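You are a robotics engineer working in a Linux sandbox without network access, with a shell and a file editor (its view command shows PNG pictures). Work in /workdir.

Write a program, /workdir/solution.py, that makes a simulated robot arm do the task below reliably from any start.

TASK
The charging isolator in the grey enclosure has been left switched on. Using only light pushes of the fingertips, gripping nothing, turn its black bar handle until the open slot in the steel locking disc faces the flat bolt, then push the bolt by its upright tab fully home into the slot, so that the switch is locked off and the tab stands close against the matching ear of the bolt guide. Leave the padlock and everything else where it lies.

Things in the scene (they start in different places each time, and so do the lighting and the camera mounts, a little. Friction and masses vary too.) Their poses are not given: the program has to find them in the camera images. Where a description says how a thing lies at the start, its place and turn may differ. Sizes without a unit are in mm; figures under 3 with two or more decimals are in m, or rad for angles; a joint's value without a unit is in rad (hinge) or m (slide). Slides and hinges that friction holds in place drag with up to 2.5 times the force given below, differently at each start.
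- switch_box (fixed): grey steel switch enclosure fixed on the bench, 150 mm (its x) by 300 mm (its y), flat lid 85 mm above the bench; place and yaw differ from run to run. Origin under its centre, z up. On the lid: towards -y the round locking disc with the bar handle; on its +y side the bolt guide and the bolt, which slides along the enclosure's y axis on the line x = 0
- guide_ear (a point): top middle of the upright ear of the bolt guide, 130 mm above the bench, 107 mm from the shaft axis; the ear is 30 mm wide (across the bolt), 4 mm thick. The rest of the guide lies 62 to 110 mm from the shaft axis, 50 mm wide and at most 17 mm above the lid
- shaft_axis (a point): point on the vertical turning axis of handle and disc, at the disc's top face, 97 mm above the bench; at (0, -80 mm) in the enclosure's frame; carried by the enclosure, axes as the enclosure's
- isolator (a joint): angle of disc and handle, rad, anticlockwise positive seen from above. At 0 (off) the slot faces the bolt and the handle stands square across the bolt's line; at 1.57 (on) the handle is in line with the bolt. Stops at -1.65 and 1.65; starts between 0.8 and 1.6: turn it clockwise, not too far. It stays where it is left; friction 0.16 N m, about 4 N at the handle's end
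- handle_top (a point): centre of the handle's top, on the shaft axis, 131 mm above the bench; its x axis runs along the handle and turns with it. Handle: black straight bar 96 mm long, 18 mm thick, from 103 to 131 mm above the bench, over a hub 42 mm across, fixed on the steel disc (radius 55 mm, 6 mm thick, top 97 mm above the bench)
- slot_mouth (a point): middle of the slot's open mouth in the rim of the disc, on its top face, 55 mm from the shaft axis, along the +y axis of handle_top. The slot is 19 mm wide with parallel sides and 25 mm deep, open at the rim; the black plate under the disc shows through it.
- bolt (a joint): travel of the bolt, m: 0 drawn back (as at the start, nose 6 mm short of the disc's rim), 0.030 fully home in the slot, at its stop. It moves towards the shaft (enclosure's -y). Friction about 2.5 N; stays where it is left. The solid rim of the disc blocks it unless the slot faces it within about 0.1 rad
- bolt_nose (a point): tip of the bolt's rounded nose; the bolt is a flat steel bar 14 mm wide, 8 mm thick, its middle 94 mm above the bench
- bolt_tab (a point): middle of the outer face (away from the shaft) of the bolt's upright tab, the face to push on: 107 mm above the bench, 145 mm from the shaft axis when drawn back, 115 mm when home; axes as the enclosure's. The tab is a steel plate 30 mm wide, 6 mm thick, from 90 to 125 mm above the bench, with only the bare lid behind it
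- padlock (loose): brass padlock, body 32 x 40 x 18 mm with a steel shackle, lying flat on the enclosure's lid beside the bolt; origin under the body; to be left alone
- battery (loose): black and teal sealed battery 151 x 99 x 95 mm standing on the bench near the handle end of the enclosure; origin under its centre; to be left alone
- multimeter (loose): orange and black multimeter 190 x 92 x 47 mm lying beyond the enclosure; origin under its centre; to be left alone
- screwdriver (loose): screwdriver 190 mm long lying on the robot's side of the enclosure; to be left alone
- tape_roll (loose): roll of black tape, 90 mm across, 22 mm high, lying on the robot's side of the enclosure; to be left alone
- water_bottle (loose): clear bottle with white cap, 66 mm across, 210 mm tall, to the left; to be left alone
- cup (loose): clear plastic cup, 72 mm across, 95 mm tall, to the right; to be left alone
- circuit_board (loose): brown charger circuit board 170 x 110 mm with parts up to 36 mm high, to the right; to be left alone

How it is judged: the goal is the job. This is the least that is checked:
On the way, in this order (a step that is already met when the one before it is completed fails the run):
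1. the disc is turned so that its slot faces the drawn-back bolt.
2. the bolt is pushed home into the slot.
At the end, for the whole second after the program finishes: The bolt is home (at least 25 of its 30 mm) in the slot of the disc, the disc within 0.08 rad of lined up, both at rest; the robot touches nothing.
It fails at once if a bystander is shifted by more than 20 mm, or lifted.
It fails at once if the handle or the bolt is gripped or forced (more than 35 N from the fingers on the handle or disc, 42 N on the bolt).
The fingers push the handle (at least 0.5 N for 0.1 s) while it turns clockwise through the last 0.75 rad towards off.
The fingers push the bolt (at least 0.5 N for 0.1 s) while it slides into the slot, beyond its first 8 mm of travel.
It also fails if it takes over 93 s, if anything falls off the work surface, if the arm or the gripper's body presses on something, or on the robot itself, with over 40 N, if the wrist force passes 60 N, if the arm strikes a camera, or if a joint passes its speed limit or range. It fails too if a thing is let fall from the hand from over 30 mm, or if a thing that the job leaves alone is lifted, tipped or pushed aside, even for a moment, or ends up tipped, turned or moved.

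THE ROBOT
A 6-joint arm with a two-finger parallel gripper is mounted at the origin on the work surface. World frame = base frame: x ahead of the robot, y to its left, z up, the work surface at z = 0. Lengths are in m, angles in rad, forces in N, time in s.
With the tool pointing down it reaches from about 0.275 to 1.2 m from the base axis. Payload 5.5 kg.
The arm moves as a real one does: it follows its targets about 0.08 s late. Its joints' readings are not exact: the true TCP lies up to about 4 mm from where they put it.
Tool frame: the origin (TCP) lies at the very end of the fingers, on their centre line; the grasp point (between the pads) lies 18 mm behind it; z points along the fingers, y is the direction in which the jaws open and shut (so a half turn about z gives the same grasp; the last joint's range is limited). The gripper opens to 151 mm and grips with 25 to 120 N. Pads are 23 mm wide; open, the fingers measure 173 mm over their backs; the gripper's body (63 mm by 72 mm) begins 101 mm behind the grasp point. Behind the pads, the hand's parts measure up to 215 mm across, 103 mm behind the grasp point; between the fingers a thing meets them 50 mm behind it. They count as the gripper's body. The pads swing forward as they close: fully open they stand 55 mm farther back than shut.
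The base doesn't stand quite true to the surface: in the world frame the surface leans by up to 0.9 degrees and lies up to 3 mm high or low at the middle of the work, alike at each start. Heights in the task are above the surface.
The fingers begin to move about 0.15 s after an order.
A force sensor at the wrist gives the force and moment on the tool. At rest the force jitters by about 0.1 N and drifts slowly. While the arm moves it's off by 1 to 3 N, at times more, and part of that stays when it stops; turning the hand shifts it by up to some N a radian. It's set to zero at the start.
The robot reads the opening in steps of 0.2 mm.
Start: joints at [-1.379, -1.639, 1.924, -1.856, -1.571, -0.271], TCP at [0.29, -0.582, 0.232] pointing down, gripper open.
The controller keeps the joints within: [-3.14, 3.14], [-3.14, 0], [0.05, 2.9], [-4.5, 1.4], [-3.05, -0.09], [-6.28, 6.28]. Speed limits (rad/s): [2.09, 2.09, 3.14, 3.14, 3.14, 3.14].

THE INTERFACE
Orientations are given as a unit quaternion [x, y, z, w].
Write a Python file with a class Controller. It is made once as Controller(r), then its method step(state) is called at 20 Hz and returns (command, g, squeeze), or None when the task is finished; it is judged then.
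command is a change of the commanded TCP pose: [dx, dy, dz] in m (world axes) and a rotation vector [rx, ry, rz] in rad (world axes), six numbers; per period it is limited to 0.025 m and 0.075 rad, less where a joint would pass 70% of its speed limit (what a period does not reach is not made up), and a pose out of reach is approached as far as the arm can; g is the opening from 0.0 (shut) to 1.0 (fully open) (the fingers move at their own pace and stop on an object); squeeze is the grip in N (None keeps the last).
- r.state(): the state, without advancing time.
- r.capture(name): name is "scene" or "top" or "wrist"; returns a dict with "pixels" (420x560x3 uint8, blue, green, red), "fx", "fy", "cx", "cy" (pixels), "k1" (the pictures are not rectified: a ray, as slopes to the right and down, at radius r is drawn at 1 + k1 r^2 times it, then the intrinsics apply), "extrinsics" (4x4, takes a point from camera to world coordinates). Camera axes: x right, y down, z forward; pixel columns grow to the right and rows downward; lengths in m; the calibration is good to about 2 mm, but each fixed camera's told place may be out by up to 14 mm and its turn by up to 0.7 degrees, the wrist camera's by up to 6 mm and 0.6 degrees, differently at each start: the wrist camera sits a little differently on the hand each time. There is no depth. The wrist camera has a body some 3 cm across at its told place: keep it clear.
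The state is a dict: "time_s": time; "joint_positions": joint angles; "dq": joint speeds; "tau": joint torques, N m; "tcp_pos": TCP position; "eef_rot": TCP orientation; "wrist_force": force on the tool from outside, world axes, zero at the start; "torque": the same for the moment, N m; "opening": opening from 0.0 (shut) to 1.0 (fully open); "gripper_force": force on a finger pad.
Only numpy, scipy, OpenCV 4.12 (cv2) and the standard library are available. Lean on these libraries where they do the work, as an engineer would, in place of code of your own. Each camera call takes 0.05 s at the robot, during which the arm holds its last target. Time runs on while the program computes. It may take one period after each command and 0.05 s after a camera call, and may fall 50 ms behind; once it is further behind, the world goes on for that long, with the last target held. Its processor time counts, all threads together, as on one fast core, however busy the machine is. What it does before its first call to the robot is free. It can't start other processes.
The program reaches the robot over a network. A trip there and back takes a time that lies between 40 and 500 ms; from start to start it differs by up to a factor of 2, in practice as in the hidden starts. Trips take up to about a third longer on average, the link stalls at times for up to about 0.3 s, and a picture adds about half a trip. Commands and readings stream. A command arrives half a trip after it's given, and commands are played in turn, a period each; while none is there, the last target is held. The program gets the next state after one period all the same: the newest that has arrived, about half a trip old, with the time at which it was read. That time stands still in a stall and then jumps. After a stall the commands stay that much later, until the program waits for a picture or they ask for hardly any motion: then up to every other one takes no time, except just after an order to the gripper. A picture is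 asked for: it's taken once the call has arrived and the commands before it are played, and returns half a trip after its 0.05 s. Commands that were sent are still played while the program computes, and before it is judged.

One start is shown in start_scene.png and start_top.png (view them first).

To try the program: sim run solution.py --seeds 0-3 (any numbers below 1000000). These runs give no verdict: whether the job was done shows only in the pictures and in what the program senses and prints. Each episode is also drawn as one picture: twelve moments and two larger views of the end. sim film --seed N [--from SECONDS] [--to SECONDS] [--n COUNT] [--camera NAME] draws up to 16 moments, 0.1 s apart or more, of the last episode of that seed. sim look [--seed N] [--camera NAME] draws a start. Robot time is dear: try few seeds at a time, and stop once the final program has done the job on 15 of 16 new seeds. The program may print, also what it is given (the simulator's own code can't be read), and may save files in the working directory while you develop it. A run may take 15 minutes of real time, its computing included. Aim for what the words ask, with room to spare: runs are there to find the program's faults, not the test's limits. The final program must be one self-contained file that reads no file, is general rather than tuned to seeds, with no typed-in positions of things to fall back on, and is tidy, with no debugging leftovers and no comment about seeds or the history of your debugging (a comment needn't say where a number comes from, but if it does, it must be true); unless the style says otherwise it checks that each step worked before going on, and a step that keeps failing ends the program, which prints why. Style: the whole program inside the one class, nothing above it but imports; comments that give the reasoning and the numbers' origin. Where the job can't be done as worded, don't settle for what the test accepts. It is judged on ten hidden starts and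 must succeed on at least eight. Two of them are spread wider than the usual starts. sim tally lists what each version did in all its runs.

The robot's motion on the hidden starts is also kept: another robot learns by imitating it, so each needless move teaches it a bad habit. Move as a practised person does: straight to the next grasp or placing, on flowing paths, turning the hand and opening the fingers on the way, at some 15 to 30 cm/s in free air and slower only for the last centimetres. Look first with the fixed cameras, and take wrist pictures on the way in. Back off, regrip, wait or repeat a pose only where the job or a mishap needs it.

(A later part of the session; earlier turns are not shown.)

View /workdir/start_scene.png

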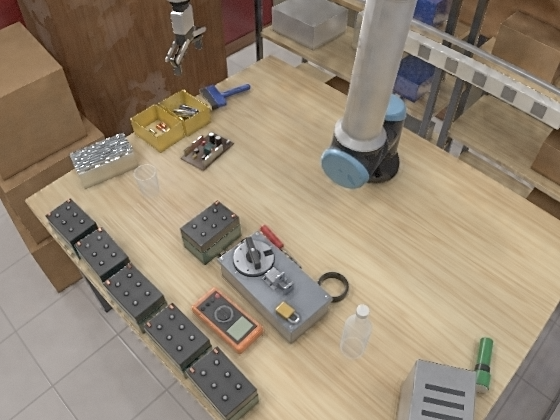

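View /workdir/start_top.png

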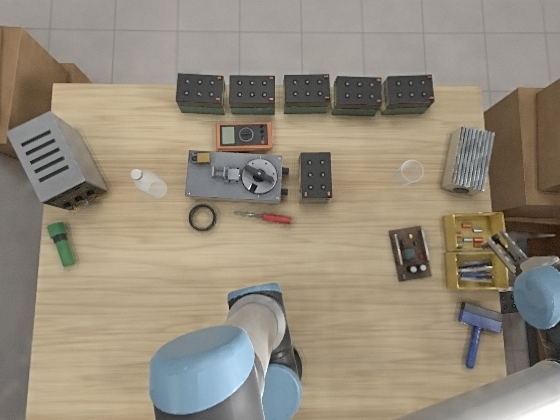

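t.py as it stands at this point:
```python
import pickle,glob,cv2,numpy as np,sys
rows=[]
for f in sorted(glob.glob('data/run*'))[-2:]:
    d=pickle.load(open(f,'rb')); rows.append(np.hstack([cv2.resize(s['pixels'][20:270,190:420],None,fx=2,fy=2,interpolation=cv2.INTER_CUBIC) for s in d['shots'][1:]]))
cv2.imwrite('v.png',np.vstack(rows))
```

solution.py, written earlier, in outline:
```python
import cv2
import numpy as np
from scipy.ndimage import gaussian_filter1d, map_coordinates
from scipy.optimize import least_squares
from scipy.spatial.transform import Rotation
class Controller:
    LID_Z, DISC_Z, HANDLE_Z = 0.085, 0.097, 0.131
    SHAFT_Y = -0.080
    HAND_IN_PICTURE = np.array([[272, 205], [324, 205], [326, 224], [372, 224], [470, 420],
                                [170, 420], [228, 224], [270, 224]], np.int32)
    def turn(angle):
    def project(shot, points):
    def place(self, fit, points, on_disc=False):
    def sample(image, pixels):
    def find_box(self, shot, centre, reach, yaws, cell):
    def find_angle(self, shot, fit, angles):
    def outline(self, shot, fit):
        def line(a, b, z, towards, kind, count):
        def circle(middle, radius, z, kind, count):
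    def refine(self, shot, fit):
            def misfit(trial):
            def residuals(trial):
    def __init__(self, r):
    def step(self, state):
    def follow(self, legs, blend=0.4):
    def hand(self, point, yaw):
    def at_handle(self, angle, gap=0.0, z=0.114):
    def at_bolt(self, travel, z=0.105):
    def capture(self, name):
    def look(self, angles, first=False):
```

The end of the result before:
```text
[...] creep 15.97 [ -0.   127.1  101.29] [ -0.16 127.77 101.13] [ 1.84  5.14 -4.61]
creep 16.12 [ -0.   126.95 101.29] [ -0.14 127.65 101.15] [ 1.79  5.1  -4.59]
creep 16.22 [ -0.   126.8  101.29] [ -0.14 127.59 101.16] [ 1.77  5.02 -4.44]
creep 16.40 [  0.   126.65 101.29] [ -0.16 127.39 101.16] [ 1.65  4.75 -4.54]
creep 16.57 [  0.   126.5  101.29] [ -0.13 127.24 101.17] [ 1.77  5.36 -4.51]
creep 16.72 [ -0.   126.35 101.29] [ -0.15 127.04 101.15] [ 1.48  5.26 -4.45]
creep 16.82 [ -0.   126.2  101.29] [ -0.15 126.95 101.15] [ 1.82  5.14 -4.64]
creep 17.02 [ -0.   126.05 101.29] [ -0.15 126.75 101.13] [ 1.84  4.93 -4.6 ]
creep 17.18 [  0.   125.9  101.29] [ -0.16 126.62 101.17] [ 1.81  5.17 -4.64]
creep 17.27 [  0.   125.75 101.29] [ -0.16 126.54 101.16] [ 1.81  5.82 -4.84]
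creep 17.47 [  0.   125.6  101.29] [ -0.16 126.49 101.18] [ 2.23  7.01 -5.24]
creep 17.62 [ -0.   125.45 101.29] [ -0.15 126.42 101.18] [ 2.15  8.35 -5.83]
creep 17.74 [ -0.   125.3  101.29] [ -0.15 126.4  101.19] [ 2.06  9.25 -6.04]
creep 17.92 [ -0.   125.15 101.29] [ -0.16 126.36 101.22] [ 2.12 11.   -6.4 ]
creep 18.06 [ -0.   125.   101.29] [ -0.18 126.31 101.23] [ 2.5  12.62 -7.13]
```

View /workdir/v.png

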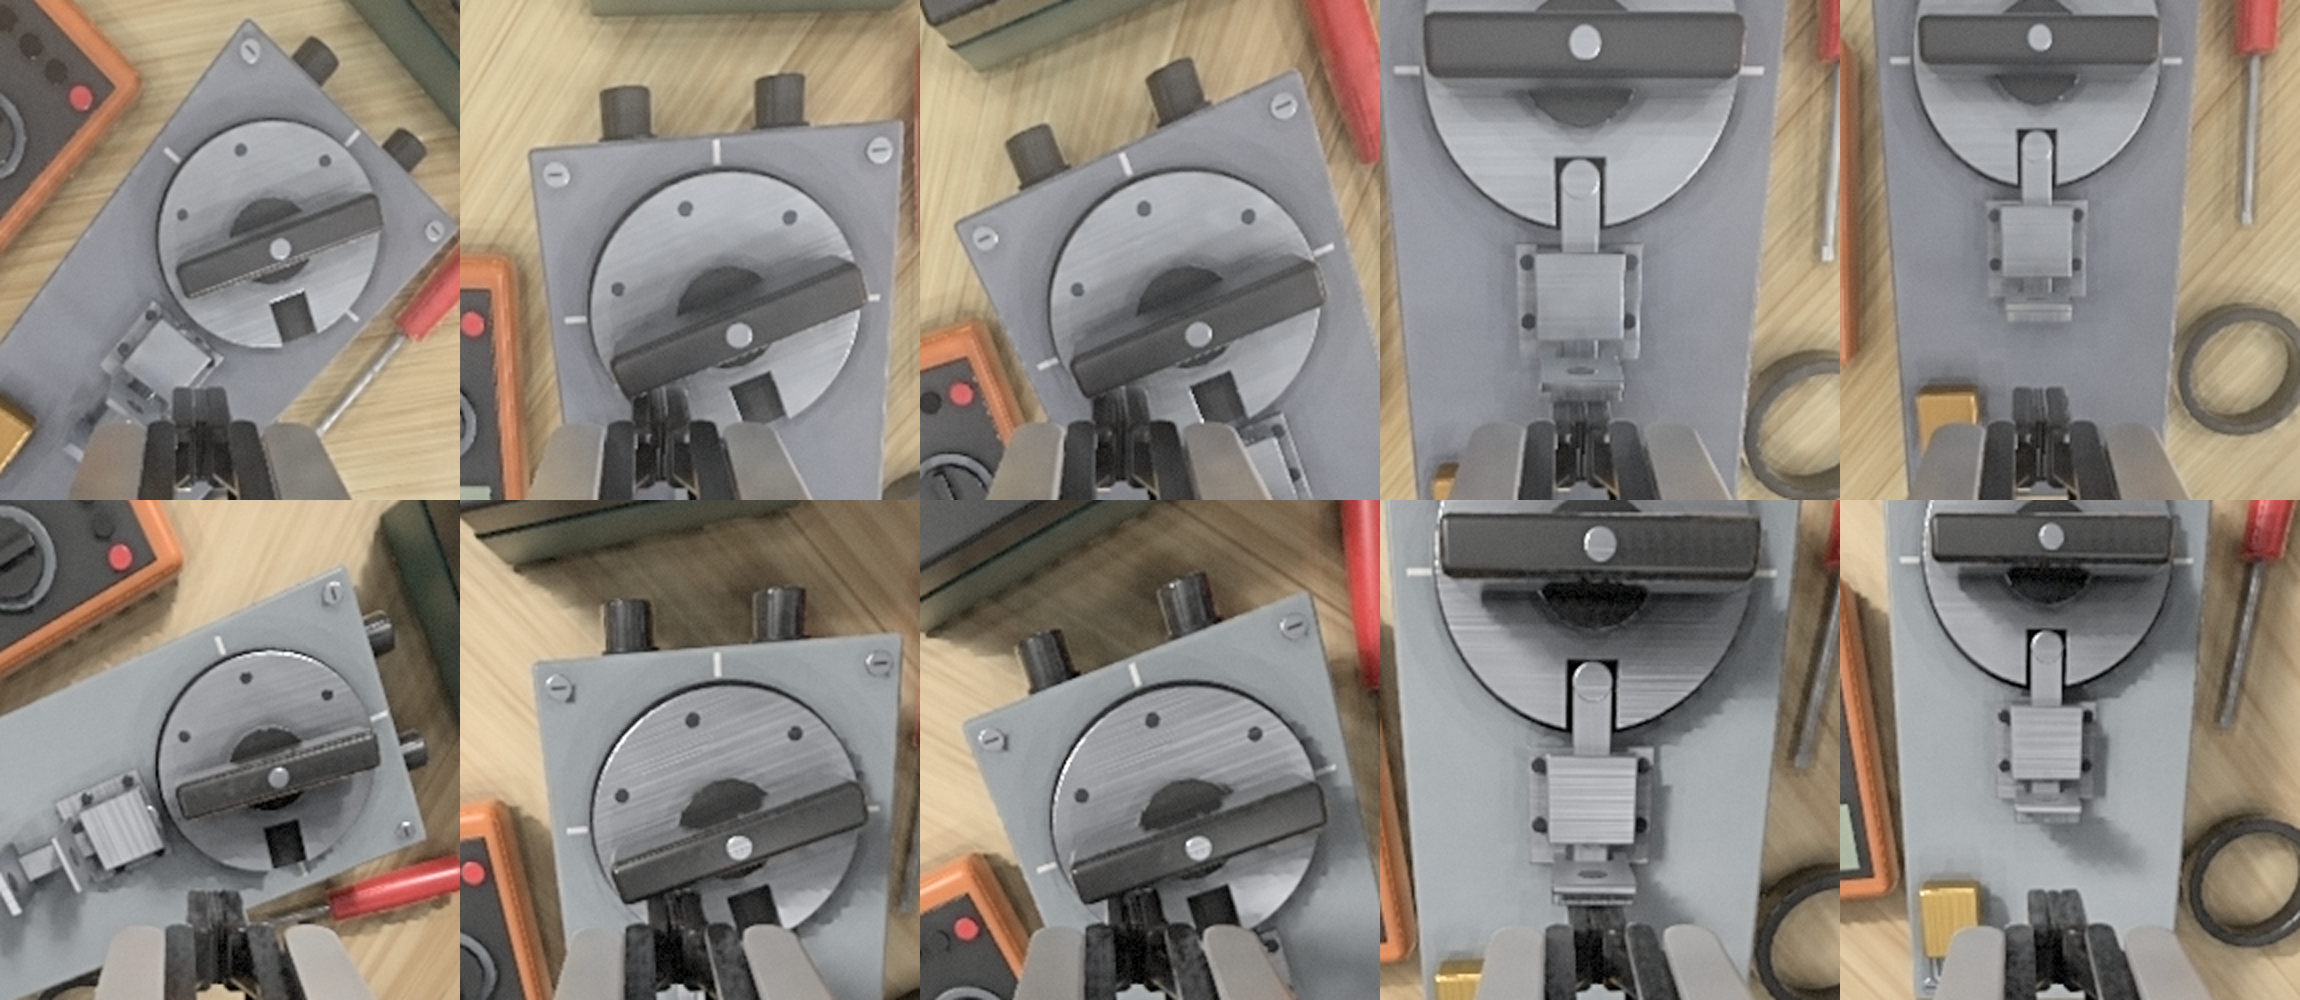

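```bash
cd /workdir; for s in $(seq 20 49); do sim look --seed $s --camera top; done > looks.txt
cat > t.py <<'E'
import pickle,glob,cv2,numpy as np,sys
from solution import Controller
np.set_printoptions(precision=3,suppress=True,linewidth=150)
c=Controller.__new__(Controller)
d=pickle.load(open(sorted(glob.glob('data/run*'))[-1],'rb'))
print([(round(s['time_s'],2),round(s['opening'],2)) for s,_,_ in d['log'][:60:5]])
top=d['shots'][0]; ims=[]
for l in open('looks.txt'):
    s=dict(top,pixels=cv2.imread(l.split()[-1]))
    sc,fit=c.find_box(s,(0.6,0),0.4,np.radians(np.arange(-180,180,6)),0.005)
    sc2,_=c.find_box(s,(0.6,0),0.4,fit[3]+np.radians(np.arange(60,300,6)),0.005)
    fit=c.find_angle(s,fit,np.arange(0.7,1.7,0.03))
    p=s['pixels'].astype(float); ch=(p[...,0]-p[...,2])/(p.sum(-1)+30)
    u=c.project(s,c.place(fit,np.array([[-.05,.1,.085],[-.05,.15,.085],[0,.2,.085]])))
    print('%.2f %.2f'%(sc,sc2),fit[:5],'lid %.3f %.0f bench %.3f'%(c.sample(ch,u).mean(),c.sample(p.mean(-1),u).mean(),np.median(ch[100:300,100:450])))
    im=s['pixels'].copy()
    for a,b in [([0,0,.131],[0,.23,.085])]: cv2.line(im,*[tuple(c.project(s,c.place(fit,np.array(x))).round().astype(int)) for x in (a,b)],(0,0,255),1)
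    cv2.line(im,*[tuple(c.project(s,c.place(fit,np.array(x),True)).round().astype(int)) for x in ([-.07,0,.131],[.07,0,.131])],(0,255,0),1)
    ims.append(cv2.resize(im[90:260,140:380],None,fx=1.4,fy=1.4))
cv2.imwrite('v.png',np.vstack([np.hstack(ims[i:i+6]) for i in range(0,30,6)]))
E
python3 t.py
```

View /workdir/v.png

```text
[(0.0, 1.0), (0.55, 1.0), (0.82, 0.98), (1.06, 0.75), (1.34, 0.41), (1.53, 0.21), (1.85, 0.0), (2.07, -0.0), (2.32, 0.0), (2.57, -0.0), (2.79, -0.0), (3.62, 0.0)]
0.60 0.53 [ 0.617 -0.175  0.    -0.105  1.12 ] lid 0.024 126 bench -0.087
0.61 0.54 [ 0.5    0.041  0.    -0.524  1.36 ] lid 0.005 132 bench -0.086
0.62 0.52 [ 0.488 -0.113  0.     0.419  1.18 ] lid 0.025 139 bench -0.082
0.63 0.52 [ 0.522  0.057  0.    -0.419  1.33 ] lid 0.018 124 bench -0.086
0.62 0.54 [ 0.482 -0.163  0.    -0.419  1.24 ] lid 0.006 129 bench -0.096
0.61 0.58 [ 0.548 -0.22   0.     0.105  0.7  ] lid 0.015 168 bench -0.084
0.60 0.51 [ 0.515 -0.079  0.     0.524  1.36 ] lid 0.013 110 bench -0.090
0.61 0.49 [ 0.54  -0.101  0.    -0.314  1.51 ] lid 0.013 129 bench -0.092
0.59 0.50 [ 0.548 -0.028  0.    -0.209  0.85 ] lid 0.016 126 bench -0.094
0.63 0.52 [ 0.508 -0.08   0.     0.105  0.94 ] lid 0.010 126 bench -0.088
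0.62 0.51 [ 0.558 -0.055  0.     0.105  1.39 ] lid 0.010 135 bench -0.096
0.61 0.53 [ 0.533 -0.27   0.     0.105  1.33 ] lid 0.011 145 bench -0.092
0.59 0.51 [ 0.61  -0.165  0.     0.     1.39 ] lid 0.012 151 bench -0.089
0.61 0.51 [ 0.572 -0.055  0.    -0.105  1.24 ] lid 0.014 144 bench -0.088
0.60 0.50 [ 0.477 -0.005  0.    -0.105  1.18 ] lid 0.011 125 bench -0.095
0.61 0.53 [ 0.482 -0.093  0.     0.209  0.91 ] lid 0.012 128 bench -0.091
0.63 0.53 [0.538 0.005 0.    0.105 1.39 ] lid 0.022 121 bench -0.088
0.61 0.51 [0.539 0.006 0.    0.733 1.03 ] lid 0.009 134 bench -0.095
0.61 0.54 [ 0.578 -0.065  0.     0.105  1.51 ] lid 0.019 145 bench -0.084
0.62 0.55 [ 0.543 -0.168  0.    -0.209  1.3  ] lid 0.017 134 bench -0.090
0.59 0.47 [ 0.468 -0.145  0.    -0.628  1.27 ] lid 0.012 115 bench -0.095
0.59 0.54 [0.575 0.074 0.    0.314 1.51 ] lid 0.010 132 bench -0.091
0.61 0.52 [ 0.58 -0.16  0.    0.    0.88] lid 0.012 135 bench -0.094
0.60 0.53 [ 0.615 -0.281  0.     0.314  1.3  ] lid 0.018 136 bench -0.093
0.62 0.53 [ 0.62  -0.029  0.     0.524  0.91 ] lid 0.022 133 bench -0.095
0.61 0.51 [ 0.552 -0.048  0.     0.209  1.24 ] lid 0.010 127 bench -0.098
0.63 0.50 [ 0.605 -0.265  0.     0.     1.42 ] lid 0.019 121 bench -0.085
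0.59 0.50 [ 0.53  -0.136  0.    -0.314  1.63 ] lid 0.012 126 bench -0.093
0.60 0.50 [ 0.59 -0.16  0.    0.    1.36] lid 0.019 121 bench -0.089
0.62 0.53 [0.555 0.024 0.    0.314 1.33 ] lid 0.016 124 bench -0.099
```

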